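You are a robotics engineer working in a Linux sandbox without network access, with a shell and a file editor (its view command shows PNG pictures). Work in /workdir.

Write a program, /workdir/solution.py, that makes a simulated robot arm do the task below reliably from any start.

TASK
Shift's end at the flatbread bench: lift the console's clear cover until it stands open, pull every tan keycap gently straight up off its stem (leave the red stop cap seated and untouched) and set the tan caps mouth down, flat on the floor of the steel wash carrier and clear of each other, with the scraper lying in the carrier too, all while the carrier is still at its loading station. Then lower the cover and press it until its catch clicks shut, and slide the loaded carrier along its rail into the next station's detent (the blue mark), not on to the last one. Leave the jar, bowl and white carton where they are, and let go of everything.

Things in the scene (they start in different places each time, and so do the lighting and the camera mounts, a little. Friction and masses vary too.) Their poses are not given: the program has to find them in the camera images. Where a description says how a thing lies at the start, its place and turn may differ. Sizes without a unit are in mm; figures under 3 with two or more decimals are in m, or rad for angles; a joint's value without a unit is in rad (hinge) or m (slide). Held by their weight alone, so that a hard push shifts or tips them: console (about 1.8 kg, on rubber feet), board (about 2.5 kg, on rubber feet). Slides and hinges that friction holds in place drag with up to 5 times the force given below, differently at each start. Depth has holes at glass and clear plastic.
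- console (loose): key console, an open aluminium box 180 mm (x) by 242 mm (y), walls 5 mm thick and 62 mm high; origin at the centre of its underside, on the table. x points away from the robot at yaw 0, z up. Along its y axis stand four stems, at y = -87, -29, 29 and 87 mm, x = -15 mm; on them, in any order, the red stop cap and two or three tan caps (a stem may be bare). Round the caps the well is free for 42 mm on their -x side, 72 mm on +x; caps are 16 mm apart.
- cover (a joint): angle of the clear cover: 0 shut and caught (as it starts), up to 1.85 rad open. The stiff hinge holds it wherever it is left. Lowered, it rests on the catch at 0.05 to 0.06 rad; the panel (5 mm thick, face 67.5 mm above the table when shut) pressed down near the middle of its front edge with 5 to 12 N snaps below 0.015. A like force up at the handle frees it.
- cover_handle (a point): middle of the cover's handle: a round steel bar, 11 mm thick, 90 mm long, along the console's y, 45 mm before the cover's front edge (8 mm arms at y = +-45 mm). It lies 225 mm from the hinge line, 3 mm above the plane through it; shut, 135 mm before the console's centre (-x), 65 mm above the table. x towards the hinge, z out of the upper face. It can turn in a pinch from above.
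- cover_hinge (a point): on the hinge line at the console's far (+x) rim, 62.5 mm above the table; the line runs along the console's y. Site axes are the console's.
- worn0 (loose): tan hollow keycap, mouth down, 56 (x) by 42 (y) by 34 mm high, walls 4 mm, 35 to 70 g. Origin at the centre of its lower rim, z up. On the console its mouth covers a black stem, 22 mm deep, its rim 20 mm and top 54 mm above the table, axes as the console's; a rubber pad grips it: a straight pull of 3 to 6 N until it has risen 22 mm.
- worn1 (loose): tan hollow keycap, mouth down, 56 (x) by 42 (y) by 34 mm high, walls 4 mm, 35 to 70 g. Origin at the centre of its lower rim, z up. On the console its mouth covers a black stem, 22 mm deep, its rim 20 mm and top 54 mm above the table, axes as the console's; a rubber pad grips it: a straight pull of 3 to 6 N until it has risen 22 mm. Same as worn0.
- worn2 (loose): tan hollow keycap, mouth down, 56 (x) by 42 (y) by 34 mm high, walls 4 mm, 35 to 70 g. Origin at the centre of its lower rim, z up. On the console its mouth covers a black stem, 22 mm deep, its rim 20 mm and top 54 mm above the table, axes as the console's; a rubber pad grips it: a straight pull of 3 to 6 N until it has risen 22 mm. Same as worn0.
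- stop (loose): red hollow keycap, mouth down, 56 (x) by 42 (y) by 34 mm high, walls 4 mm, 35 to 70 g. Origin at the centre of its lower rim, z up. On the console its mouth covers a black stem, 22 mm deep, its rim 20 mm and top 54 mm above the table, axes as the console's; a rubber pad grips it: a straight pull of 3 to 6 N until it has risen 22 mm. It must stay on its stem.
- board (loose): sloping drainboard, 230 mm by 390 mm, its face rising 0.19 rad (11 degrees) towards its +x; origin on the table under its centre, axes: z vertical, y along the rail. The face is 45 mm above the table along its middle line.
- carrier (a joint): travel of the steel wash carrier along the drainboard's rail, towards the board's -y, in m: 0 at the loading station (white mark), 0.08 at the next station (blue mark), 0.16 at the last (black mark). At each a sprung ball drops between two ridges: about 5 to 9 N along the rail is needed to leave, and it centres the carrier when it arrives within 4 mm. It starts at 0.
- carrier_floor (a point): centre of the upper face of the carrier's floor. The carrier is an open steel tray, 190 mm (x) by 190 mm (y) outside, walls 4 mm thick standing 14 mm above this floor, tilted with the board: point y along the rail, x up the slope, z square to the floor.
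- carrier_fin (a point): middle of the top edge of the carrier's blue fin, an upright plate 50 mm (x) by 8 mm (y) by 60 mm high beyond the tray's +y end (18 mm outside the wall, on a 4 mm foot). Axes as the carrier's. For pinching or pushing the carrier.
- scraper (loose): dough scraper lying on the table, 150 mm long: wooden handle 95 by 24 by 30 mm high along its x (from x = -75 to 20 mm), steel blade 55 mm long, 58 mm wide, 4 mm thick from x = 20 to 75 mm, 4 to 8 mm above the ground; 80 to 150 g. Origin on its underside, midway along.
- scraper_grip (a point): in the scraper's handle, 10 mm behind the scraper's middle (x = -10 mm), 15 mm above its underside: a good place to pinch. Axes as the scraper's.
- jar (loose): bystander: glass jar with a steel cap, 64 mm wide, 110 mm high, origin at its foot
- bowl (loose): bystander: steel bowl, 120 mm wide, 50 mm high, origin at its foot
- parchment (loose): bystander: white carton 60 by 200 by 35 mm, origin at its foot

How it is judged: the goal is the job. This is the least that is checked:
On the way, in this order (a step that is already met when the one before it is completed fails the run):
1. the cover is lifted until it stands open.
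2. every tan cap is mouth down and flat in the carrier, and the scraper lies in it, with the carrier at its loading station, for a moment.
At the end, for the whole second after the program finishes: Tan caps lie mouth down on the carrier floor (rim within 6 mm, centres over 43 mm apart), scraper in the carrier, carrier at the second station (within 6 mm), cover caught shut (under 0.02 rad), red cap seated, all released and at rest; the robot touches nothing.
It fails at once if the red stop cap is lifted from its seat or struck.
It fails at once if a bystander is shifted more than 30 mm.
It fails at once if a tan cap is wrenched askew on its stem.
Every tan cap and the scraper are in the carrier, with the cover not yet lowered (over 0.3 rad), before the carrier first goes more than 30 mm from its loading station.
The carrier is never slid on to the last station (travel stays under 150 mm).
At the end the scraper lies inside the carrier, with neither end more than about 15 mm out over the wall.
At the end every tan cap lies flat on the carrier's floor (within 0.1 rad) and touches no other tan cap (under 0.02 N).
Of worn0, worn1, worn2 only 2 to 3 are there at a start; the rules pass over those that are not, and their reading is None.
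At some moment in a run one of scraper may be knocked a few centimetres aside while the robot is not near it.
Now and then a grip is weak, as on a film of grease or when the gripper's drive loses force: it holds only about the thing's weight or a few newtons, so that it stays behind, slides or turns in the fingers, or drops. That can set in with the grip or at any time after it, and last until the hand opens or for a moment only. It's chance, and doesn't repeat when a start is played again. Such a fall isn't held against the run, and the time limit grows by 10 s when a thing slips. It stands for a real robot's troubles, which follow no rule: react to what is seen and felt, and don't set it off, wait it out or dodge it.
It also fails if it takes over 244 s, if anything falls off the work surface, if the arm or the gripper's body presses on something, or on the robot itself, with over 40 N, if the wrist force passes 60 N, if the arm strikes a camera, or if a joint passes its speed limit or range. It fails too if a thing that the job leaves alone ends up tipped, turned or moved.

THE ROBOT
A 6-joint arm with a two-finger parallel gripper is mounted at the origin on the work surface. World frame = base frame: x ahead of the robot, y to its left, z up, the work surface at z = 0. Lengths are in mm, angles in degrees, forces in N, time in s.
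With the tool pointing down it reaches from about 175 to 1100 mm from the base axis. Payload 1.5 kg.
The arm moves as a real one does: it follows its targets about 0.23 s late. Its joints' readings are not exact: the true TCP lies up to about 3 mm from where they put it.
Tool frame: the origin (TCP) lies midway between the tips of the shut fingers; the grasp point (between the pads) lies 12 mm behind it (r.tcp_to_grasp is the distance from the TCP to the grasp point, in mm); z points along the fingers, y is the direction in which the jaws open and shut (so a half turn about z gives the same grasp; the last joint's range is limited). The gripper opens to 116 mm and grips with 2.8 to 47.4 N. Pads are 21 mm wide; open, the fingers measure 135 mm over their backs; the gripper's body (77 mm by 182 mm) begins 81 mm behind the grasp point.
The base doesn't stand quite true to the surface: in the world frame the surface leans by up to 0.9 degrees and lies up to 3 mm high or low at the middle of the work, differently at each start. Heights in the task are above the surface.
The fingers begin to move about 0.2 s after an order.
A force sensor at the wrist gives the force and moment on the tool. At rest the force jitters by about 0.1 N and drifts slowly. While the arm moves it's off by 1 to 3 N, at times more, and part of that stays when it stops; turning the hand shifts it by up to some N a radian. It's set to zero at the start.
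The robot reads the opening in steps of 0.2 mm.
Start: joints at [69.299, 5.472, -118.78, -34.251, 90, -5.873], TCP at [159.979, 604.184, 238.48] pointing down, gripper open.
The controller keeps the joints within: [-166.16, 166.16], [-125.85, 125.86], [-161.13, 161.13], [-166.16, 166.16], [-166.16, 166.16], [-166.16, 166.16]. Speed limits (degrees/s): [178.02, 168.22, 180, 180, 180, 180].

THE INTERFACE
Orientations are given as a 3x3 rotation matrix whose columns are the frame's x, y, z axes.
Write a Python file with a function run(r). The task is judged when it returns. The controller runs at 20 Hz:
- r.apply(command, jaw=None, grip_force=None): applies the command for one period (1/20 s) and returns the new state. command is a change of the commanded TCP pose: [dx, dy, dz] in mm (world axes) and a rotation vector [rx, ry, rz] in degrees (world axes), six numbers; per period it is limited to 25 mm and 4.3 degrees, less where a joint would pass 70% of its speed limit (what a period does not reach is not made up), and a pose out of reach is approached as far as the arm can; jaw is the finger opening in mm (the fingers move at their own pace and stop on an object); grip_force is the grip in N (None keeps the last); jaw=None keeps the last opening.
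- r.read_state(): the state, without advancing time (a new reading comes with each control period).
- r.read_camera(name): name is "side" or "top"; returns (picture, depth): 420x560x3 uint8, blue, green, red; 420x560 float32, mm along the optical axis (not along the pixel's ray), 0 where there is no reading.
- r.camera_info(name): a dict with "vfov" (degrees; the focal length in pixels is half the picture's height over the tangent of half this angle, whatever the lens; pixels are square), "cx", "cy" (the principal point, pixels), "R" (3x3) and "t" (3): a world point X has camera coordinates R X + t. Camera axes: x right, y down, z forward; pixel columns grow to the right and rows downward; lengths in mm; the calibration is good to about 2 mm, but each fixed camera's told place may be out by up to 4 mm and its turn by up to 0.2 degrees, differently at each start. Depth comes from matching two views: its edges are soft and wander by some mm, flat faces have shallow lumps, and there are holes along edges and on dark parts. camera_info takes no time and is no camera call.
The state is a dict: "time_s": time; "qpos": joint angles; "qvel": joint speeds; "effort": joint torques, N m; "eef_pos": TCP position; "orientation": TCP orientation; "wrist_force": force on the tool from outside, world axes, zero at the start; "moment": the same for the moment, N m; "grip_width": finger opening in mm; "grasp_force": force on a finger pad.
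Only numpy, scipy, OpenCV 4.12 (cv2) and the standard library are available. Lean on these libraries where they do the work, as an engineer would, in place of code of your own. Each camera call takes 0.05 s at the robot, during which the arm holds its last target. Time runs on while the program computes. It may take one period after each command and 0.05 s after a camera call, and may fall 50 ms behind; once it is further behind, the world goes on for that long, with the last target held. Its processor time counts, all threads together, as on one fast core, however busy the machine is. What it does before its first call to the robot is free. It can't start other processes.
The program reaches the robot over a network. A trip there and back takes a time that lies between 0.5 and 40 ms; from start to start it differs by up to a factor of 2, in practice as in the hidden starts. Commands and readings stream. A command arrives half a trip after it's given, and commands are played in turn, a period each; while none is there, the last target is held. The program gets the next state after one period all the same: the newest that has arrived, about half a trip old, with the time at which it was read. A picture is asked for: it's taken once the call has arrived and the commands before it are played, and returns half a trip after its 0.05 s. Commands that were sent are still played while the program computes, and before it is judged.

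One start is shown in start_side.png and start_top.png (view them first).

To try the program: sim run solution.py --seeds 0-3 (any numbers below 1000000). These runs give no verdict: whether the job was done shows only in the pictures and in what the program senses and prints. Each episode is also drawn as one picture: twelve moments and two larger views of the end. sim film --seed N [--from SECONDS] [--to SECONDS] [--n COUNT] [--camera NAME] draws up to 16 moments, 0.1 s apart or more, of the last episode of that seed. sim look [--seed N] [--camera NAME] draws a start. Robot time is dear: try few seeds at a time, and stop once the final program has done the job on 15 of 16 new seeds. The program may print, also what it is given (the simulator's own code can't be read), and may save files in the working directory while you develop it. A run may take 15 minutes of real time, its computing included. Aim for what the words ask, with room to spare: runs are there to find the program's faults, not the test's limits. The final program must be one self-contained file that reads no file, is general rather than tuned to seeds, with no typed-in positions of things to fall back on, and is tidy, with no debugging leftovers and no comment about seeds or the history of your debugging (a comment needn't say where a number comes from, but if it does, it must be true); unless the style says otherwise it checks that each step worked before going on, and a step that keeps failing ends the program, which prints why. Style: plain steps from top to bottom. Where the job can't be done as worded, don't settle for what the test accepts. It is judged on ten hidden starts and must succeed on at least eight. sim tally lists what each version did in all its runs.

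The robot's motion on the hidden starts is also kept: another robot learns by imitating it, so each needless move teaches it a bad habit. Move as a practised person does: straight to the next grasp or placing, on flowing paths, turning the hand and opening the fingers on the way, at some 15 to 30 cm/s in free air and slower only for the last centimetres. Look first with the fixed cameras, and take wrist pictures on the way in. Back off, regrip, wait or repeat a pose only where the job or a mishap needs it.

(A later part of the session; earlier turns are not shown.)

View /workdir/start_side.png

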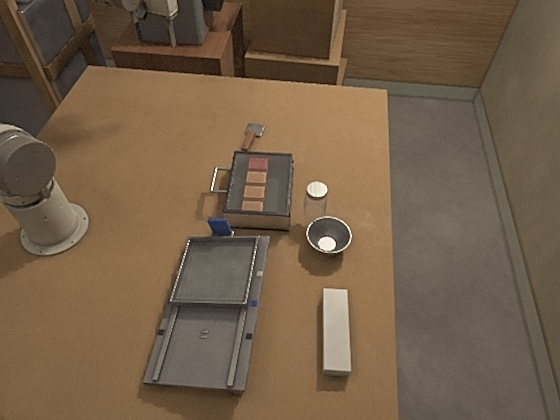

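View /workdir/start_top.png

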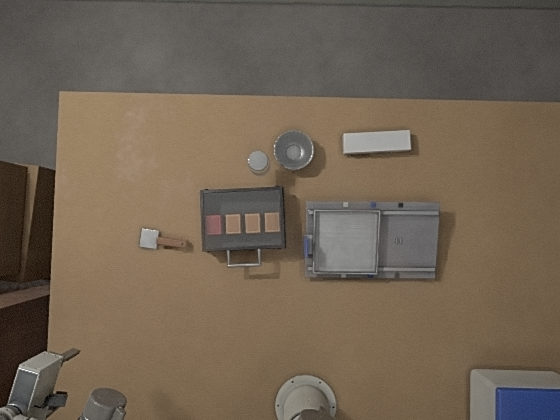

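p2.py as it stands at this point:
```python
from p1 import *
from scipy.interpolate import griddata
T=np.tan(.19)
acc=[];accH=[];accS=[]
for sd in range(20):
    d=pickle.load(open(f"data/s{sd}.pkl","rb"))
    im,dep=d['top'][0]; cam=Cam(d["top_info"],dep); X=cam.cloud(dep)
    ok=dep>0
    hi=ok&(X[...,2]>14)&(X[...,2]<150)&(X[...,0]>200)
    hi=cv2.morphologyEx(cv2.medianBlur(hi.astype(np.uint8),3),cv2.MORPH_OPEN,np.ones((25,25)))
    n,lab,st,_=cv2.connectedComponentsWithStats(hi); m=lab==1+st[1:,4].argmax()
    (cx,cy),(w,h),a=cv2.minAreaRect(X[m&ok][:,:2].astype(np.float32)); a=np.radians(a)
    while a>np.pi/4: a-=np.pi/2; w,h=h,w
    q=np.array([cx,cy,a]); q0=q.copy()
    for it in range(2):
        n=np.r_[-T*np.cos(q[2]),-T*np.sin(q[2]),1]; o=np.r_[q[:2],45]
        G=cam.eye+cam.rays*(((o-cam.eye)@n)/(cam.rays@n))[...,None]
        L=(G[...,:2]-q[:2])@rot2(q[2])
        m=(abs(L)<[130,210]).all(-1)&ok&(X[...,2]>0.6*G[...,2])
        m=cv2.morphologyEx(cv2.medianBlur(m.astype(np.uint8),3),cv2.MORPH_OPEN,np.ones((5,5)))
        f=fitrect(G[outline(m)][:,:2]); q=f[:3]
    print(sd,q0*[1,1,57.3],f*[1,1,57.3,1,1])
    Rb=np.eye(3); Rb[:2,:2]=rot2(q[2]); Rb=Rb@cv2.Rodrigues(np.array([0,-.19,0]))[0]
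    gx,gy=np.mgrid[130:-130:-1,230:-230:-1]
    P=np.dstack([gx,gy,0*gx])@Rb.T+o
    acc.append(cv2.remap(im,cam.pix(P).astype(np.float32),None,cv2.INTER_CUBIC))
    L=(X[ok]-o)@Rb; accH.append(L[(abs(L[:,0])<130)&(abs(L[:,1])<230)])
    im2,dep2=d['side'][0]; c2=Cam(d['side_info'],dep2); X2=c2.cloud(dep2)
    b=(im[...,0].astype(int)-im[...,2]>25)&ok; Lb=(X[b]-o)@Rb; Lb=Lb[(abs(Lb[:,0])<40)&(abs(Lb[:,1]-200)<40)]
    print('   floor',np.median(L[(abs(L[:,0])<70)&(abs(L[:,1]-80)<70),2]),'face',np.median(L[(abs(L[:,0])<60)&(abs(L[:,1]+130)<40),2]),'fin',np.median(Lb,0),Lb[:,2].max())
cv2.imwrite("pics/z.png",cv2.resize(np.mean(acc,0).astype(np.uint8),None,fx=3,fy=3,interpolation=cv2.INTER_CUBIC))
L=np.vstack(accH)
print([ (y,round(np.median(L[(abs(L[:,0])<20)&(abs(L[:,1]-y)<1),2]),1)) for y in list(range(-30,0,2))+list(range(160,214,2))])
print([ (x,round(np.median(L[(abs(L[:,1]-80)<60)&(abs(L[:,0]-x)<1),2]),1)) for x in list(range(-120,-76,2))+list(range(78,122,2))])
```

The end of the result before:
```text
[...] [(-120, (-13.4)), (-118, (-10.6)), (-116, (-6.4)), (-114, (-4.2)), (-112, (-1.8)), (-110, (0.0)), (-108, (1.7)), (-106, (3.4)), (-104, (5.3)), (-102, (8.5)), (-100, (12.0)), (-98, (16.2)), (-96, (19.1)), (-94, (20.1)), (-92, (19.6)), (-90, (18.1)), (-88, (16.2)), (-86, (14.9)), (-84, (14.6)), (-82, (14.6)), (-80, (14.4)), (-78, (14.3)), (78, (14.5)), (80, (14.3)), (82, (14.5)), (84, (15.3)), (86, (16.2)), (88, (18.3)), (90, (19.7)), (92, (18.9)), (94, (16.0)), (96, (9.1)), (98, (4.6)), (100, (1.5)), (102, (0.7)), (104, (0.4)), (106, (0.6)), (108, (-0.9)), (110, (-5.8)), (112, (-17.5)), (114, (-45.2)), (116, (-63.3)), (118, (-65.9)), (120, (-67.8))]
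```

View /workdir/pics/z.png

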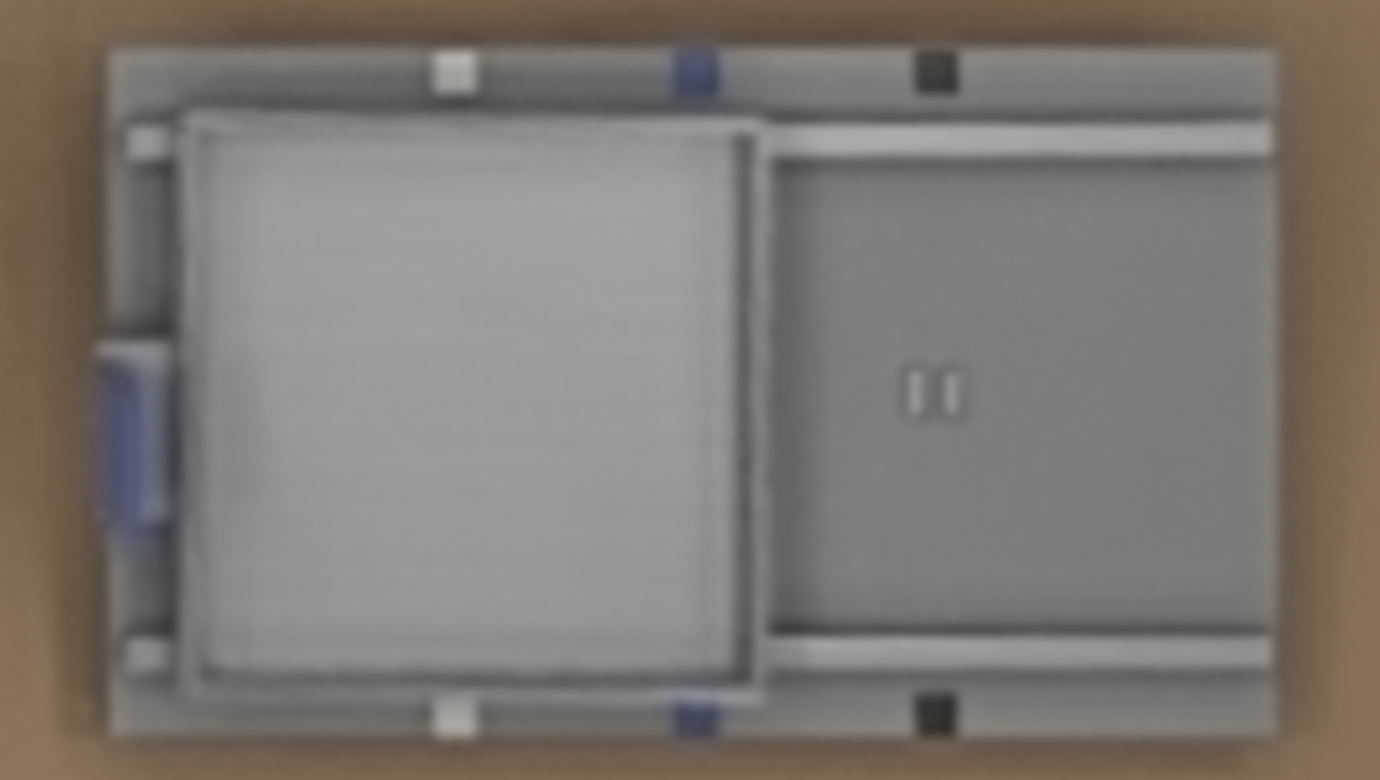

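```bash
cd /workdir; cat > p3.py <<'E'
exec(open('p2.py').read().split("    print(sd,q0")[0].replace("for sd in range(20):","def board(sd):")+"    return d,cam,q,o\n")
acc=[];acc2=[]
def cons(cam,dep):
    G=cam.at(67.5)
    hole=(dep==0)&(G[...,0]>200)&(G[...,0]<900)&(abs(G[...,1])<600)
    hole=cv2.morphologyEx(hole.astype(np.uint8),cv2.MORPH_OPEN,np.ones((5,5)))
    n,lab,st,_=cv2.connectedComponentsWithStats(hole); m=lab==1+st[1:,4].argmax()
    return fitrect(G[outline(m)][:,:2])
for sd in range(20):
    d,cam,q,o=board(sd)
    Rb=np.eye(3); Rb[:2,:2]=rot2(q[2]); Rb=Rb@cv2.Rodrigues(np.array([0,-.19,0]))[0]
    im2,dep2=d['side'][0]; c2=Cam(d['side_info'],dep2)
    off=np.r_[(cons(c2,dep2)-cons(cam,d['top'][0][1]))[:2],0]
    gz,gx=np.mgrid[100:-20:-1,-60:60]
    P=np.dstack([gx,0*gx+190,gz])@Rb.T+o+off
    acc.append(cv2.remap(im2,c2.pix(P).astype(np.float32),None,cv2.INTER_CUBIC))
a=np.vstack([np.hstack(acc[i*7:i*7+7]+([np.mean(acc,0).astype(np.uint8)] if i==2 else [])) for i in range(3)])
a=cv2.resize(a,None,fx=2,fy=2); a[:,120::240]=(0,255,0); a[52::240]=(0,255,0)
cv2.imwrite("pics/z.png",a)
E
python3 p3.py
cat > t1.py <<'E'
import numpy as np, pickle
def run(r):
    L=[]; cmd=np.zeros(6)
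    def go(d,n,**k):
        nonlocal cmd
        u=np.linspace(0,1,n+1); s=u**3*(10-15*u+6*u*u)
        for ds in np.diff(s):
            c=np.array(d,float)*ds; cmd=cmd+c; st=r.apply(c,**k); L.append((cmd,st))
    go([0]*6,10)
    go([200,-250,0,0,0,30],40,jaw=60)
    go([0]*6,20)
    go([0,0,-60,0,0,0],60,jaw=0,grip_force=5)
    go([0]*6,20,jaw=116)
    go([50,-400,60,0,-11,0],40,jaw=0,grip_force=40)
    go([0]*6,20,jaw=80)
    go([5,0,0,0,0,0],1); go([0]*6,20,jaw=70)
    pickle.dump(L,open("t1.pkl","wb"))
E
sim run t1.py --seeds 1-1; python3 -c "
import matplotlib; print(matplotlib.__version__)"
python3 - <<'E'
import pickle,numpy as np
np.set_printoptions(precision=2,suppress=True,linewidth=200)
L=pickle.load(open('/workdir/t1.pkl','rb')); p0=np.array([159.979, 604.184, 238.48])
for i,(c,s) in enumerate(L):
    if i%3==0 or i>208: print(i,round(s['time_s'],3),c[:3],s['eef_pos']-p0,s['wrist_force'],s['moment'],s['grip_width'],s['grasp_force'])
E
```

View /workdir/pics/z.png

```text
seed 1: ran (12.87 s)
  peaks (forces smoothed over 0.04 s; joint_speed as a share of its limit): {'wrist_N': 0.61, 'joint_speed': 0.32}
seed 1 drawn, picture: /workdir/pics/film_21_1.png
1 run
0 0.033 [0. 0. 0.] [-0.2  -0.46 -0.8 ] [-0.06 -0.04  0.18] [-0. -0.  0.] 115.977 0.0
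3 0.183 [0. 0. 0.] [-0.19 -0.47 -0.81] [0.09 0.09 0.08] [ 0.  0. -0.] 115.977 0.0
6 0.333 [0. 0. 0.] [-0.18 -0.44 -0.82] [ 0.09 -0.2  -0.23] [ 0.  0. -0.] 115.977 0.0
9 0.483 [0. 0. 0.] [-0.19 -0.43 -0.76] [ 0.05 -0.15 -0.05] [ 0.  0. -0.] 115.977 0.0
12 0.633 [ 0.75 -0.94  0.  ] [-0.19 -0.45 -0.8 ] [-0.08  0.19 -0.11] [ 0.  0. -0.] 115.977 0.0
15 0.783 [ 5.32 -6.65  0.  ] [-0.2  -0.43 -0.76] [-0.03  0.07 -0.06] [ 0. -0. -0.] 111.555 0.0
18 0.933 [ 15.78 -19.73   0.  ] [ 1.61 -0.83  0.47] [-0.79  0.77 -0.4 ] [0.02 0.02 0.01] 93.264 0.0
21 1.083 [ 32.62 -40.77   0.  ] [ 9.2  -8.78  2.17] [-0.72  0.72  0.53] [ 0.03  0.02 -0.  ] 73.767 0.0
24 1.233 [ 55.04 -68.8    0.  ] [ 21.69 -26.01   0.97] [-0.59  0.73 -0.17] [0.02 0.02 0.  ] 60.903 0.0
27 1.383 [  81.37 -101.72    0.  ] [ 40.32 -48.48   1.31] [0.81 1.1  0.59] [ 0.03  0.02 -0.  ] 60.099 0.0
30 1.533 [ 109.36 -136.7     0.  ] [ 63.86 -77.3    1.51] [-0.63  1.    0.31] [ 0.02  0.02 -0.  ] 60.099 0.0
33 1.683 [ 136.51 -170.64    0.  ] [  90.67 -109.82    1.89] [-0.46  0.35 -0.01] [0.   0.01 0.  ] 60.099 0.0
36 1.833 [ 160.46 -200.58    0.  ] [ 118.58 -143.34    2.47] [0.25 0.59 1.62] [-0.01 -0.   -0.  ] 60.099 0.0
39 1.983 [ 179.3  -224.12    0.  ] [ 145.01 -175.11    3.08] [-0.16  0.11  0.33] [-0.01 -0.01 -0.  ] 60.099 0.0
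42 2.133 [ 191.9  -239.87    0.  ] [ 167.11 -203.1     3.  ] [-0.83  1.39 -0.26] [-0.03 -0.    0.01] 60.099 0.0
45 2.283 [ 198.29 -247.86    0.  ] [ 183.89 -224.55    2.93] [1.26 0.36 0.74] [-0.03 -0.01 -0.  ] 60.099 0.0
48 2.433 [ 199.97 -249.96    0.  ] [ 194.65 -238.4     2.87] [-0.13 -0.59 -0.05] [-0.03 -0.01 -0.  ] 60.099 0.0
51 2.583 [ 200. -250.    0.] [ 199.12 -245.77    1.92] [0.38 0.59 0.03] [-0.02 -0.01 -0.  ] 60.099 0.0
54 2.733 [ 200. -250.    0.] [ 199.78 -248.46    0.71] [-0.15  0.32 -0.09] [-0.01  0.01  0.  ] 60.099 0.0
57 2.883 [ 200. -250.    0.] [ 199.83 -249.24    0.29] [-0.21  0.55  0.06] [ 0.    0.01 -0.01] 60.099 0.0
60 3.033 [ 200. -250.    0.] [ 199.9  -249.57    0.15] [0.32 0.7  0.07] [ 0.01 -0.    0.  ] 60.099 0.0
63 3.183 [ 200. -250.    0.] [ 199.95 -249.8     0.1 ] [0.12 0.69 0.07] [ 0.  0. -0.] 60.099 0.0
66 3.333 [ 200. -250.    0.] [ 199.98 -249.95    0.01] [ 0.11  0.44 -0.08] [-0.   -0.   -0.01] 60.099 0.0
69 3.483 [ 200. -250.    0.] [ 200.   -249.97    0.  ] [0.16 0.61 0.08] [ 0.01  0.01 -0.  ] 60.099 0.0
72 3.633 [ 200.   -250.     -0.07] [ 200.01 -249.98    0.03] [0.24 0.55 0.1 ] [ 0.01  0.01 -0.  ] 60.099 0.0
75 3.783 [ 200.   -250.     -0.51] [ 200.   -250.01   -0.02] [ 0.01  0.49 -0.01] [-0.  0. -0.] 55.476000000000006 0.0
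78 3.933 [ 200.  -250.    -1.6] [ 199.9  -250.09   -0.14] [-0.15  0.62  0.04] [ 0.01  0.   -0.01] 37.185 0.0
81 4.083 [ 200.   -250.     -3.48] [ 199.59 -250.29   -0.55] [0.08 0.51 0.06] [ 0.01  0.   -0.  ] 17.688000000000002 0.0
84 4.233 [ 200.   -250.     -6.21] [ 199.04 -250.76   -1.44] [ 0.17 -0.07 -0.24] [-0.    0.01 -0.01] 1.608 0.0
87 4.383 [ 200.   -250.     -9.78] [ 199.74 -250.21   -2.8 ] [0.15 0.6  0.19] [-0.    0.01  0.01] 0.402 0.0
90 4.533 [ 200.   -250.    -14.11] [ 199.81 -250.13   -6.88] [ 0.37  0.4  -0.03] [-0.    0.01  0.  ] 0.402 0.0
93 4.683 [ 200.   -250.    -19.05] [ 199.87 -250.08  -11.17] [ 0.44  0.34 -0.12] [-0.  0.  0.] 0.402 0.0
96 4.833 [ 200.   -250.    -24.41] [ 199.96 -250.04  -15.71] [0.28 0.37 0.36] [ 0.01 -0.   -0.01] 0.402 0.0
99 4.983 [ 200. -250.  -30.] [ 199.99 -250.    -20.74] [-0.27 -0.48  0.49] [ 0.    0.   -0.01] 0.402 0.0
102 5.133 [ 200.   -250.    -35.59] [ 200.   -250.    -26.14] [0.74 0.53 0.32] [ 0.01  0.01 -0.01] 0.402 0.0
105 5.283 [ 200.   -250.    -40.95] [ 199.99 -250.03  -31.74] [-0.06  0.19 -0.36] [ 0.    0.01 -0.  ] 0.402 0.0
108 5.433 [ 200.   -250.    -45.89] [ 199.99 -250.01  -37.19] [ 0.37  0.   -0.29] [0.   0.01 0.  ] 0.402 0.0
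111 5.583 [ 200.   -250.    -50.22] [ 199.98 -250.01  -42.38] [0.16 0.41 0.08] [-0.    0.01 -0.  ] 0.402 0.0
114 5.733 [ 200.   -250.    -53.79] [ 199.98 -250.02  -47.09] [0.03 0.65 0.17] [ 0.01  0.   -0.  ] 0.402 0.0
117 5.883 [ 200.   -250.    -56.52] [ 199.97 -250.01  -51.15] [-0.03  0.41 -0.18] [-0.  0. -0.] 0.402 0.0
120 6.033 [ 200.  -250.   -58.4] [ 199.96 -250.02  -54.46] [ 0.03 -0.15  0.43] [ 0.  0. -0.] 0.402 0.0
123 6.183 [ 200.   -250.    -59.49] [ 200.   -250.02  -56.88] [0.08 0.25 0.08] [ 0.    0.01 -0.  ] 0.402 0.0
126 6.333 [ 200.   -250.    -59.93] [ 199.97 -250.01  -58.54] [-0.29  0.7  -0.22] [0.   0.01 0.01] 0.402 0.0
129 6.483 [ 200. -250.  -60.] [ 200.01 -250.    -59.43] [ 0.25  0.34 -0.13] [ 0.   -0.   -0.01] 0.402 0.0
132 6.633 [ 200. -250.  -60.] [ 200.   -250.01  -59.81] [ 0.32  0.46 -0.03] [-0.  0. -0.] 0.402 0.0
135 6.783 [ 200. -250.  -60.] [ 200.04 -249.99  -59.9 ] [0.23 0.24 0.03] [ 0.    0.01 -0.  ] 5.025 0.0
138 6.933 [ 200. -250.  -60.] [ 200.02 -249.95  -59.9 ] [ 0.12  0.54 -0.1 ] [ 0.  0. -0.] 23.316 0.0
141 7.083 [ 200. -250.  -60.] [ 200.   -250.    -59.97] [0.27 0.33 0.45] [ 0.    0.01 -0.01] 42.813 0.0
144 7.233 [ 200. -250.  -60.] [ 199.99 -250.    -60.  ] [0.34 0.24 0.11] [-0.01  0.01 -0.  ] 62.510999999999996 0.0
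147 7.383 [ 200. -250.  -60.] [ 200. -250.  -60.] [0.3  0.48 0.15] [-0.  0. -0.] 82.209 0.0
150 7.533 [ 200.01 -250.06  -59.99] [ 199.98 -249.99  -60.  ] [ 0.26  0.37 -0.32] [ 0. -0. -0.] 101.706 0.0
153 7.683 [ 200.43 -253.42  -59.49] [ 199.98 -250.01  -60.01] [0.32 0.11 0.29] [ 0.01  0.   -0.01] 114.97200000000001 0.0
156 7.833 [ 202.03 -266.2   -57.57] [ 199.93 -251.42  -60.96] [-0.21  0.73  0.55] [ 0.02  0.01 -0.  ] 105.927 0.0
159 7.983 [ 205.18 -291.41  -53.79] [ 200.55 -258.91  -61.66] [-0.02  0.63  0.44] [ 0.04  0.01 -0.01] 86.83200000000001 0.0
162 8.133 [ 209.88 -329.07  -48.14] [ 203.29 -275.93  -57.35] [ 0.56  1.12 -0.06] [ 0.04  0.01 -0.01] 67.134 0.0
165 8.283 [ 215.87 -376.98  -40.95] [ 207.95 -304.58  -51.36] [-0.72  1.44  0.54] [ 0.04  0.03 -0.  ] 47.436 0.0
168 8.433 [ 222.66 -431.28  -32.81] [ 214.53 -344.12  -44.06] [0.63 1.15 0.33] [ 0.03  0.03 -0.  ] 27.738000000000003 0.0
171 8.583 [ 229.66 -487.25  -24.41] [ 221.02 -393.13  -36.54] [ 0.33  1.65 -0.51] [0.02 0.06 0.  ] 8.241 0.0
174 8.733 [ 236.24 -539.92  -16.51] [ 228.28 -447.62  -28.32] [ 1.11 -0.62 -0.61] [-0.04  0.07 -0.01] 0.402 0.0
177 8.883 [ 241.85 -584.77   -9.78] [ 234.98 -501.7   -20.3 ] [-0.09 -0.83 -0.31] [-0.01  0.09 -0.01] 0.402 0.0
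180 9.033 [ 246.05 -618.43   -4.74] [ 240.74 -551.43  -13.01] [ 0.26 -0.55 -0.47] [-0.02  0.11 -0.01] 0.402 0.0
183 9.183 [ 248.67 -639.36   -1.6 ] [ 244.44 -592.72   -7.72] [0.56 0.17 0.76] [-0.03  0.1  -0.01] 0.402 0.0
186 9.333 [ 249.81 -648.5    -0.23] [ 244.99 -622.36   -6.31] [ 0.14 -0.48  0.3 ] [-0.03  0.13 -0.01] 0.402 0.0
189 9.483 [ 250. -650.    0.] [ 245.12 -639.7    -5.36] [ 0.07  0.15 -0.08] [-0.03  0.13 -0.01] 0.402 0.0
192 9.633 [ 250. -650.    0.] [ 246.47 -646.56   -3.03] [-0.06  0.09 -0.11] [-0.    0.14 -0.  ] 0.402 0.0
195 9.783 [ 250. -650.    0.] [ 248.98 -648.68   -0.13] [0.12 0.01 0.36] [-0.    0.13  0.  ] 4.824 0.0
198 9.933 [ 250. -650.    0.] [ 249.58 -649.17   -0.19] [ 0.12  0.55 -0.02] [0.   0.15 0.  ] 23.115 0.0
201 10.083 [ 250. -650.    0.] [ 249.77 -649.51   -0.24] [0.26 0.17 0.18] [ 0.    0.14 -0.  ] 42.813 0.0
204 10.233 [ 250. -650.    0.] [ 249.92 -649.79   -0.09] [0.03 0.12 0.23] [ 0.    0.14 -0.  ] 62.510999999999996 0.0
207 10.383 [ 250. -650.    0.] [ 249.96 -649.92   -0.04] [0.29 0.13 0.04] [ 0.    0.14 -0.  ] 78.39 0.0
209 10.483 [ 250. -650.    0.] [ 250.   -649.98    0.01] [0.1  0.23 0.23] [ 0.    0.14 -0.  ] 79.79700000000001 0.0
210 10.533 [ 255. -650.    0.] [ 249.98 -649.96   -0.02] [ 0.38  0.1  -0.17] [ 0.01  0.14 -0.01] 79.998 0.0
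211 10.583 [ 255. -650.    0.] [ 249.98 -650.     -0.03] [0.18 0.11 0.08] [ 0.    0.15 -0.01] 79.998 0.0
212 10.633 [ 255. -650.    0.] [ 250.28 -650.09    0.05] [-0.    0.32 -0.26] [0.01 0.17 0.  ] 79.998 0.0
213 10.683 [ 255. -650.    0.] [ 251.21 -650.36    0.18] [-0.29 -0.11  0.21] [ 0.    0.15 -0.  ] 79.998 0.0
214 10.733 [ 255. -650.    0.] [ 252.31 -650.7     0.18] [0.13 0.11 0.04] [ 0.    0.13 -0.01] 79.998 0.0
215 10.783 [ 255. -650.    0.] [ 253.26 -651.02    0.1 ] [ 0.37  0.9  -0.11] [ 0.    0.13 -0.  ] 79.596 0.0
216 10.833 [ 255. -650.    0.] [ 253.93 -651.23   -0.01] [ 0.22  0.41 -0.04] [ 0.    0.13 -0.01] 75.57600000000001 0.0
217 10.883 [ 255. -650.    0.] [ 254.3  -651.36   -0.12] [0.62 0.16 0.15] [ 0.    0.14 -0.01] 71.95800000000001 0.0
218 10.933 [ 255. -650.    0.] [ 254.51 -651.4    -0.18] [0.2  0.17 0.03] [ 0.    0.14 -0.  ] 70.75200000000001 0.0
219 10.983 [ 255. -650.    0.] [ 254.6  -651.44   -0.17] [0.29 0.31 0.07] [ 0.    0.13 -0.  ] 70.149 0.0
220 11.033 [ 255. -650.    0.] [ 254.65 -651.44   -0.15] [0.31 0.51 0.17] [ 0.    0.14 -0.01] 70.149 0.0
221 11.083 [ 255. -650.    0.] [ 254.7  -651.42   -0.07] [-0.04  0.48  0.48] [-0.    0.14 -0.  ] 69.948 0.0
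222 11.133 [ 255. -650.    0.] [ 254.76 -651.17   -0.04] [0.19 0.43 0.17] [ 0.    0.14 -0.  ] 69.948 0.0
223 11.183 [ 255. -650.    0.] [ 254.85 -650.88    0.03] [0.21 0.31 0.09] [ 0.01  0.14 -0.01] 69.948 0.0
224 11.233 [ 255. -650.    0.] [ 254.9  -650.62    0.05] [0.11 0.09 0.16] [ 0.    0.14 -0.01] 69.948 0.0
225 11.283 [ 255. -650.    0.] [ 254.95 -650.39    0.08] [0.31 0.08 0.1 ] [0.   0.14 0.  ] 69.948 0.0
226 11.333 [ 255. -650.    0.] [ 254.99 -650.22    0.1 ] [0.13 0.32 0.05] [ 0.    0.14 -0.01] 69.948 0.0
227 11.383 [ 255. -650.    0.] [ 255.01 -650.07    0.13] [0.48 0.16 0.15] [ 0.    0.14 -0.  ] 69.948 0.0
228 11.433 [ 255. -650.    0.] [ 255.03 -649.98    0.12] [-0.08  0.25 -0.01] [-0.    0.14 -0.  ] 69.948 0.0
229 11.483 [ 255. -650.    0.] [ 255.04 -649.93    0.14] [0.3  0.05 0.17] [ 0.01  0.14 -0.  ] 69.948 0.0
230 11.533 [ 255. -650.    0.] [ 255.04 -649.87    0.13] [ 0.38 -0.03  0.09] [ 0.    0.15 -0.  ] 69.948 0.0
Traceback (most recent call last):
  File "<string>", line 2, in <module>
    import matplotlib; print(matplotlib.__version__)
    ^^^^^^^^^^^^^^^^^
ModuleNotFoundError: No module named 'matplotlib'
```

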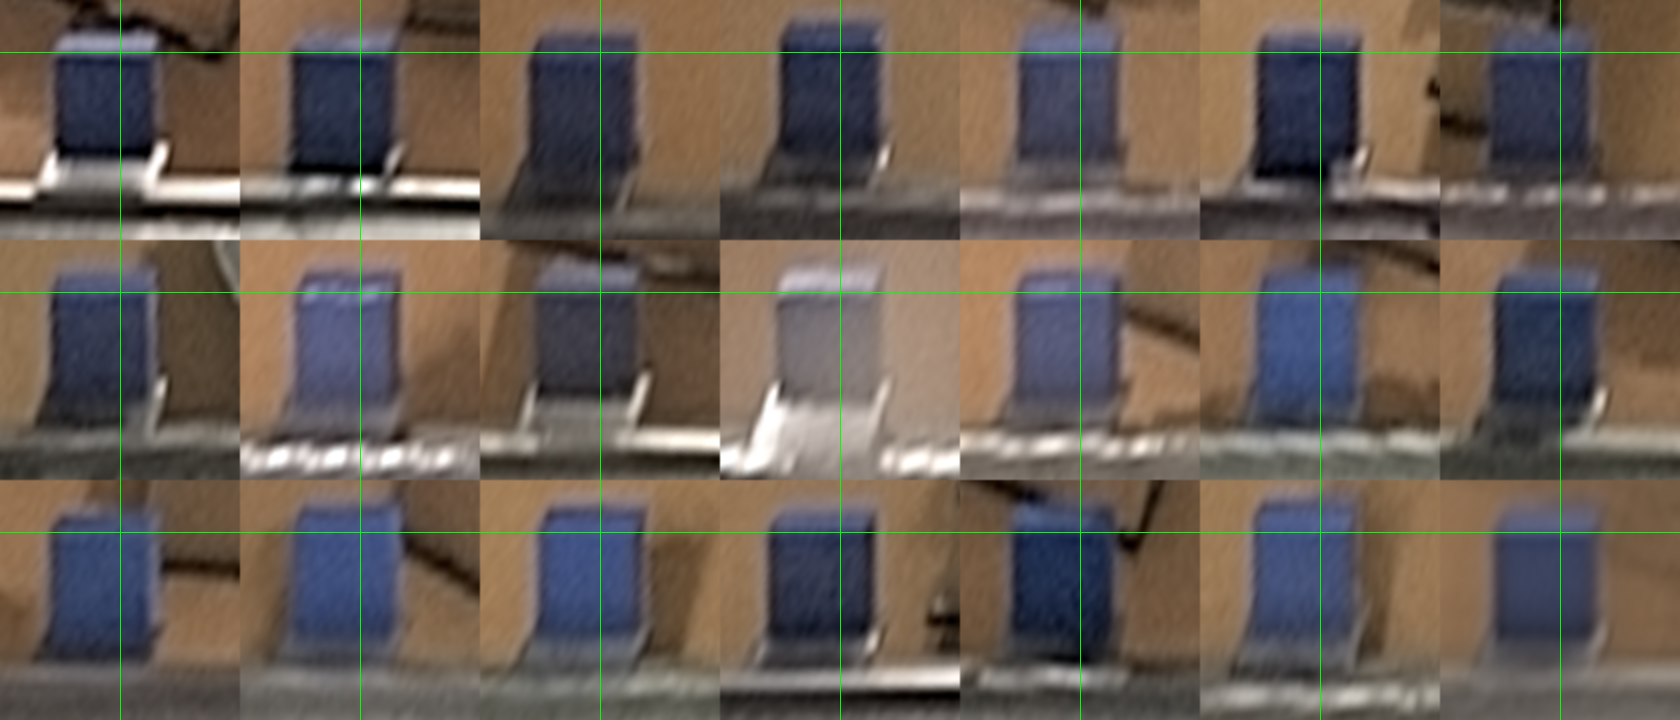

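```bash
cd /workdir; cat > v1.py <<'E'
import cv2
import numpy as np
from scipy.optimize import least_squares
from scipy.spatial.transform import Rotation

DT = 0.05
UP = np.array([0.0, 0.0, 1.0])
SLOPE = 0.19
STEMS = (-87, -29, 29, 87)

def turn(axis, angle):
    return Rotation.from_euler(axis, angle).as_matrix()

class Frame:
    def __init__(self, pos, rot):
        self.pos, self.rot = np.array(pos, float), rot
        self.x, self.y, self.z = rot.T
    def at(self, x, y, z):
        return self.pos + self.rot @ [x, y, z]
    def local(self, points):
        return (points - self.pos) @ self.rot

def upright(x, y, yaw, z=0.0):
    return Frame([x, y, z], turn("z", yaw))

def table_frame(plane):
    return Frame([0, 0, plane[2]], turn("y", -np.arctan(plane[0])) @ turn("x", np.arctan(plane[1])))

class Camera:
    def __init__(self, r, name):
        self.r, self.name = r, name
        info = r.camera_info(name)
        self.bgr, self.depth = r.read_camera(name)
        v, u = np.indices(self.depth.shape, np.float32)
        f = len(v) / 2 / np.tan(np.radians(info["vfov"]) / 2)
        R = np.array(info["R"])
        rays = np.dstack([(u - info["cx"]) / f, (v - info["cy"]) / f, np.ones_like(u)]) @ R
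        eye = -R.T @ info["t"]
        pts = (eye + rays[::3, ::3] * self.depth[::3, ::3, None]).reshape(-1, 3)
        pts = pts[(abs(pts[:, 2]) < 25) & (np.hypot(pts[:, 0], pts[:, 1]) < 1000)]
        A, flat = np.c_[pts[:, :2], np.ones(len(pts))], slice(None)
        for tolerance in (10, 6, 6, 6):
            self.plane = np.linalg.lstsq(A[flat], pts[flat, 2], rcond=None)[0]
            flat = abs(pts[:, 2] - A @ self.plane) < tolerance
        table = table_frame(self.plane)
        self.eye, self.rays = table.local(eye), rays @ table.rot
    def shoot(self):
        self.bgr, self.depth = self.r.read_camera(self.name)
    def points(self):
        return self.eye + self.rays * self.depth[..., None]
    def cast(self, origin, normal, where=...):
        rays = self.rays[where]
        return self.eye + rays * ((origin - self.eye) @ normal / (rays @ normal))[..., None]

def opened(mask, size):
    return cv2.morphologyEx(cv2.medianBlur(mask.astype(np.uint8), 3), cv2.MORPH_OPEN, np.ones((size, size)))

def outlines(mask):
    found = cv2.findContours(mask, cv2.RETR_EXTERNAL, cv2.CHAIN_APPROX_NONE)[0]
    return [(c[:, 0, 1], c[:, 0, 0]) for c in sorted(found, key=cv2.contourArea, reverse=True)]

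def fit_rectangle(points):
    xy = points[:, :2]
    centre, size, degrees = cv2.minAreaRect(xy.astype(np.float32))
    quarters = round(degrees / 90)
    size = size[::-1] if quarters % 2 else size
    def misfit(q):
        return (abs((xy - q[:2]) @ turn("z", q[2])[:2, :2]) - q[3:] / 2).max(1)
    guess = [*centre, np.radians(degrees - 90 * quarters), *size]
    q = least_squares(misfit, guess, loss="soft_l1", x_scale=[1, 1, 0.01, 1, 1], ftol=1e-4).x
    return q[:3], q[3:]

def find_console(cam):
    for edge in outlines(opened(cam.depth == 0, 7))[:5]:
        pose, size = fit_rectangle(cam.cast(67.5 * UP, UP, edge))
        if np.allclose(size, (157, 218), atol=12):
            return pose

def find_board(cam):
    P = cam.points(); h = np.where(cam.depth > 0, P[..., 2], 40)
    for edge in outlines(opened((h > 14) & (h < 150) & (cam.depth>0), 25)):
        pose, size = fit_rectangle(cam.cast(45 * UP, UP, edge))
        if np.allclose(size, (224, 388), atol=35): break
    for _ in range(2):
        face = Frame([*pose[:2], 45], turn("z", pose[2]) @ turn("y", -SLOPE))
        G = cam.cast(face.pos, face.z)
        m = (abs(face.local(G)[..., :2]) < [130, 210]).all(-1) & (cam.depth > 0) & (P[..., 2] > 0.6 * G[..., 2])
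        pose, size = fit_rectangle(G[outlines(opened(m, 5))[0]])
    return Frame([*pose[:2], 45], turn("z", pose[2]) @ turn("y", -SLOPE))

def find_tan(cam, console):
    L = console.local(cam.cast(54 * UP, UP))
    tan = []
    for y in STEMS:
        b, g, r = np.median(cam.bgr[(abs(L[..., 0] + 15) < 18) & (abs(L[..., 1] - y) < 12)], 0)
        print(y, b, g, r, round((r-b)/r,2), round((g-b)/max(r-b,1),2))
        if r - b > 0.15 * r and g - b > 0.25 * (r - b): tan.append(y)
    return tan

def find_scraper(cam):
    P = cam.points(); h = P[..., 2]
    m = opened((h > 16) & (h < 45) & (cam.depth > 0), 3)
    n, lab, st, _ = cv2.connectedComponentsWithStats(m)
    for i in range(1, n):
        if not 120 < st[i, 4] < 500: continue
        xy = cam.cast(30 * UP, UP, lab == i)[:, :2]
        c = xy.mean(0); w, V = np.linalg.eigh(np.cov(xy.T)); size = np.sqrt(12 * w)
        if abs(size[1] - 95) < 15 and abs(size[0] - 25) < 9:
            f = upright(*c, np.arctan2(V[1, 1], V[0, 1])); L = f.local(P)
            hs = [np.median(h[(abs(L[..., 0] - s * 78) < 18) & (abs(L[..., 1]) < 20) & (h < 20)]) for s in (1, -1)]
            print('scraper', size, hs)
            if hs[1] > hs[0]: f = Frame(f.pos, f.rot @ turn("z", np.pi))
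            return Frame(f.at(27.5, 0, 0), f.rot)

class Arm:
    def __init__(self, r, table):
        self.r, self.table = r, table
        self.take(r.read_state())
        self.pos, self.rot = self.tcp.copy(), table.rot.T @ self.state["orientation"]
        self.jaw, self.grip = None, None
    def take(self, state):
        self.state = state
        self.tcp = self.table.local(state["eef_pos"])
        self.force = state["wrist_force"] @ self.table.rot
        self.width = state["grip_width"]
    def step(self, pos=None, rot=None):
        pos = self.pos if pos is None else pos
        rot = self.rot if rot is None else rot
        spin = Rotation.from_matrix(rot @ self.rot.T).as_rotvec(degrees=True)
        cmd = np.r_[self.table.rot @ (pos - self.pos), self.table.rot @ spin]
        self.pos, self.rot = pos, rot
        self.take(self.r.apply(cmd, jaw=self.jaw, grip_force=self.grip))
    def wait(self, t):
        for _ in range(round(t / DT)): self.step()
    def settle(self, tol=1.0):
        for _ in range(20):
            if np.linalg.norm(self.tcp - self.pos) < tol: break
            self.step()
    def move(self, legs, until=None, blend=0.4):
        rot0 = self.rot
        P = np.array([self.pos] + [l[0] for l in legs])
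        d = np.linalg.norm(np.diff(P, axis=0), axis=1); s = np.r_[0, np.cumsum(d + 1e-6)]
        ks = [0] + [i + 1 for i, l in enumerate(legs) if len(l) > 2]
        rv = np.array([np.zeros(3)] + [Rotation.from_matrix(legs[k - 1][2] @ rot0.T).as_rotvec() for k in ks[1:]])
        V = np.array([np.interp(s, s[ks], c) for c in rv.T]).T
        T = np.r_[0, np.cumsum(np.maximum(d / [l[1] for l in legs], np.linalg.norm(np.diff(V, axis=0), axis=1) / 1.1) + 1e-6)]
        w = np.hanning(round(blend / DT) + 3)[1:-1]; w /= w.sum()
        t = np.arange(-len(w) + 2, T[-1] / DT + len(w)) * DT
        Q = np.array([np.convolve(np.interp(t, T, c), w, "valid") for c in np.c_[P, V].T]).T
        for q in Q:
            self.step(q[:3], Rotation.from_rotvec(q[3:]).as_matrix() @ rot0)
            if until and until(): return True
        return False

def hand(frame):
    rot = np.c_[frame.y, frame.x, -frame.z]
    yaw = np.arctan2(rot[1, 0], rot[0, 0]) - np.arctan2(frame.pos[1], frame.pos[0])
    return rot if (np.degrees(yaw) + 30) % 360 < 180 else rot @ turn("z", np.pi)

def pinch(arm, size, force):
    arm.mark("pinch")
    arm.jaw, arm.grip = 0, 3
    arm.wait(0.25); f0 = arm.force; W = []
    for _ in range(30):
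        arm.step(); W.append(arm.width)
        if len(W) > 3 and W[-3] - W[-1] < 0.5: break
    ax = arm.rot[:, 1]; push = (arm.force - f0) @ ax
    shift = np.sign(push) * max(arm.width - size, 0) / 2
    print("pinch", arm.width, push, shift, arm.tcp-arm.pos)
    if abs(shift) > .5: arm.move([(arm.pos + ax * shift, 30)], blend=0.15); arm.wait(0.3)
    arm.grip = force; arm.wait(0.4)
    print("  ->", arm.width, arm.force - f0, arm.state["grasp_force"])
    return shift * ax

def lower(arm, legs, goal, n):
    arm.move(legs + [(goal + 6 * n, 70)])
    arm.mark("touch")
    f0 = arm.force
    arm.move([(goal - 10 * n, 15)], until=lambda: (arm.force - f0) @ n > 3, blend=0.1)
    print("touch", (arm.tcp - goal) @ n, (arm.pos - goal) @ n)
    arm.step(arm.pos + n * ((arm.tcp - arm.pos) @ n))

def swing(arm, console, a0, a1, speed):
    def bar(a): return console.at(90 - 225 * np.cos(a) + 3 * np.sin(a), 0, 62.5 + 225 * np.sin(a) + 3 * np.cos(a))
    off = arm.pos - bar(a0)
    A = np.linspace(a0, a1, 60)[1:]
    arm.move([(bar(a) + off, speed if a > 0.12 else 25) for a in A])

def run(r):
    top, side = Camera(r, "top"), Camera(r, "side")
    seen = [find_console(c) for c in (top, side)]
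    pose = np.mean(seen, 0)
    for c, s in zip((top, side), seen): c.eye[:2] += pose[:2] - s[:2]
    console = upright(*pose)
    board = find_board(top); tray = Frame(board.at(-1, 79, 14), board.rot)
    tan = find_tan(top, console); scraper = find_scraper(top)
    arm = Arm(r, table_frame((top.plane + side.plane) / 2)); arm.mark = getattr(r, "mark", lambda s: None)
    print(r.read_state()["time_s"], seen, tan)
    snap = getattr(r, "snap", lambda s: None)
    g = scraper.at(-10, 0, 9); R = hand(scraper); arm.jaw = 54
    arm.move([(g + 110 * UP, 280, R), (g + 35 * UP, 180), (g, 80)]); arm.settle(2)
    arm.jaw, arm.grip = 0, 30; arm.wait(0.7)
    s = np.sign(R[:, 0] @ scraper.x)
    g = tray.at(42, -10 * s, 9); Rt = hand(tray); p = arm.pos
    lower(arm, [(p + 90 * UP, 200, R), (np.r_[(p + .15 * (g - p))[:2], 160], 280), (g + 100 * tray.z, 280, Rt), (g + 30 * tray.z, 150)], g, tray.z)
    arm.jaw = 44; arm.wait(.4)
    g = console.at(-135, 0, 52); Rc = hand(console)
    arm.move([(arm.pos + 90 * tray.z, 200, Rt), (g + 100 * UP, 280, Rc), (g + 30 * UP, 180), (g, 80)]); arm.settle()
    console = Frame(console.pos + pinch(arm, 11, 25), console.rot)
    arm.mark("open"); swing(arm, console, 0, 1.78, 150); arm.settle(2); H = arm.pos
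    arm.jaw = 50; arm.wait(.35); snap("open")
    legs = [(arm.pos + 30 * UP, 150), (console.at(40, 0, 310), 250)]
    for y, slot in zip(tan, np.linspace(-55, 55, len(tan))):
        g = console.at(-15, y, 32); arm.jaw = 78
        arm.move(legs + [(g + (200 if y == tan[0] else 120) * UP, 280, Rc), (g + 40 * UP, 180), (g, 80)]); arm.settle()
        console = Frame(console.pos + pinch(arm, 56, 20), console.rot)
        arm.mark("pull"); p = arm.pos; g = tray.at(-45, slot, 12)
        lower(arm, [(p + 28 * UP, 40), (p + 80 * UP, 180, Rc), (console.at(-15, min(y - 30, -130), 155), 250), (g + 95 * tray.z, 280, Rt), (g + 30 * tray.z, 150)], g, tray.z)
        arm.jaw = 70; arm.wait(.4)
        legs = [(arm.pos + 90 * tray.z, 200, Rt), (console.at(-15, -150, 160), 280)]
    arm.jaw = 44
    arm.move(legs[:1] + [(console.at(0, -170, 280), 280), (H + 45 * UP - 30 * console.x, 280, Rc), (H + 30 * UP, 150), (H, 80)]); arm.settle(); snap("loaded")
    pinch(arm, 11, 25)
    arm.mark("close"); swing(arm, console, 1.78, 0.07, 150); arm.mark("press"); f0 = arm.force
    arm.move([(arm.pos - 28 * UP, 12)], until=lambda: (arm.force - f0)[2] > 16, blend=.1)
    print("pressed", console.local(arm.tcp)); arm.step(arm.tcp); arm.jaw = 40; arm.wait(.4)
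    fin = Frame(tray.at(-7, 114, 60 - 24), tray.rot @ turn("z", np.pi / 2)); Rf = hand(fin)
    arm.move([(arm.pos + 50 * UP, 200, Rc), (fin.at(0, 0, 60), 280, Rf), (fin.pos, 80)]); arm.settle(); snap("shut")
    pinch(arm, 8, 25); arm.mark("slide")
    arm.move([(arm.pos - 80 * tray.y, 70)]); arm.settle(); arm.jaw = 36; arm.wait(.4)
    arm.move([(arm.pos + 70 * tray.z, 200)]); arm.wait(.3); snap("end")
E
cat > harness.txt <<'E'

import pickle as _pk, time as _tm, traceback as _tb
_run = run
class _R:
    def __init__(s, r): s.r=r; s.L=[]; s.M=[]; s.S=[]; s.cmd=np.zeros(3); s.tcp_to_grasp=r.tcp_to_grasp; s.t=0; s.hook=globals().get('_hook')
    def apply(s,c,jaw=None,grip_force=None):
        if s.hook: c,jaw,grip_force=s.hook(s,c,jaw,grip_force)
        st=s.r.apply(c,jaw=jaw,grip_force=grip_force); s.cmd=s.cmd+c[:3]; s.t=st['time_s']; s.st=st; s.L.append((s.cmd,jaw,grip_force,st)); return st
    def read_state(s): return s.r.read_state()
    def camera_info(s,n): return s.r.camera_info(n)
    def read_camera(s,n):
        o=s.r.read_camera(n); s.S.append((s.t,n,o)); return o
    def mark(s,m): s.M.append((s.t,m))
    def snap(s,m): s.read_camera('top'); s.read_camera('side')
def run(r):
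    w=_R(r); globals()['_W']=w
    try: _run(w)
    except Exception: print(_tb.format_exc())
    finally: _pk.dump(dict(L=w.L,M=w.M,S=w.S,info={n:r.camera_info(n) for n in('top','side')}),open('log_tmp_%d.pkl'%int(abs(r.camera_info('top')['t'][0])*1e6),'wb'))
E
cat > go.sh <<'E'
#!/bin/bash
# go.sh prog "seeds" [hookfile]
mkdir -p logs
cat $1 harness.txt $3 > dev.py
for s in $2; do sim run dev.py --seeds $s-$s; mv log_tmp_*.pkl logs/$s.pkl; done
E
chmod +x go.sh
cat > plot.py <<'E'
import pickle,sys,cv2,numpy as np
d=pickle.load(open(f'logs/{sys.argv[1]}.pkl','rb')); L=d['L']
t=np.array([l[3]['time_s'] for l in L]); g=lambda k:np.array([l[3][k] for l in L])
t0,t1=(float(sys.argv[2]),float(sys.argv[3])) if len(sys.argv)>2 else (0,t[-1])
P=g('eef_pos'); C=np.array([l[0] for l in L])+P[0]
rows=[('pos',P),('speed',np.r_[0,np.linalg.norm(np.diff(P,axis=0),axis=1)/np.maximum(np.diff(t),.02)][:,None]),('force',g('wrist_force')),('moment',g('moment')),('width/grasp',np.c_[g('grip_width'),g('grasp_force')])]
W,H=1800,230; im=np.full((H*len(rows),W,3),255,np.uint8); m=(t>=t0)&(t<=t1); X=lambda t:(40+(t-t0)/(t1-t0)*(W-50))
for i,(n,Y) in enumerate(rows):
    lo,hi=Y[m].min(),Y[m].max()+1e-6; F=lambda y:i*H+H-10-(y-lo)/(hi-lo)*(H-20)
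    for y in list(np.linspace(lo,hi,5))+[0]*int(lo<0):
        cv2.line(im,(40,int(F(y))),(W,int(F(y))),(220,)*3 if y else (120,)*3); cv2.putText(im,'%.1f'%y if hi>3 else '%.2f'%y,(0,int(F(y))+4),0,.4,(0,0,0))
    for k,c in zip(range(Y.shape[1]),[(0,0,255),(0,160,0),(255,0,0)]): cv2.polylines(im,[np.c_[X(t[m]),F(Y[m,k])].astype(np.int32)],False,c,1,cv2.LINE_AA)
    cv2.putText(im,n,(60,i*H+20),0,.5,(0,0,0))
for s in range(int(t0),int(t1)+1,1 if t1-t0<30 else 2): cv2.putText(im,str(s),(int(X(s)),H),0,.4,(0,0,0))
for s,n in d['M']: cv2.line(im,(int(X(s)),0),(int(X(s)),len(im)),(200,200,120)); cv2.putText(im,n,(int(X(s)),H*2+12),0,.4,(0,0,0))
cv2.imwrite('pics/plot.png',im)
E
./go.sh v1.py 1; python3 plot.py 1
```

```text
seed 1: stopped at 2.87 s: the force at the wrist passed 60 N (2.87 s, 0.06 s of it while the program computed)
  peaks (forces smoothed over 0.04 s; joint_speed as a share of its limit): {'wrist_N': 61.11, 'joint_speed': 0.24}
  printed:
    -87 109.0 127.0 151.0 0.28 0.43
    -29 110.0 129.0 154.0 0.29 0.43
    29 106.0 108.0 107.0 0.01 2.0
    87 107.0 109.0 151.0 0.29 0.05
    scraper [26.68879683 95.2858606 ] [np.float64(7.662501293027162), np.float64(0.9791610961289052)]
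    0.2083 [array([5.03790878e+02, 2.92787422e+02, 1.03597011e-01]), array([5.09017179e+02, 2.82721134e+02, 1.09566390e-01])] [-87, -29]
seed 1 drawn, picture: /workdir/pics/film_22_1.png
1 run
mv: cannot stat 'log_tmp_*.pkl': No such file or directory
Traceback (most recent call last):
  File "/workdir/plot.py", line 2, in <module>
    d=pickle.load(open(f'logs/{sys.argv[1]}.pkl','rb')); L=d['L']
                  ~~~~^^^^^^^^^^^^^^^^^^^^^^^^^^^^^^^^
FileNotFoundError: [Errno 2] No such file or directory: 'logs/1.pkl'
```

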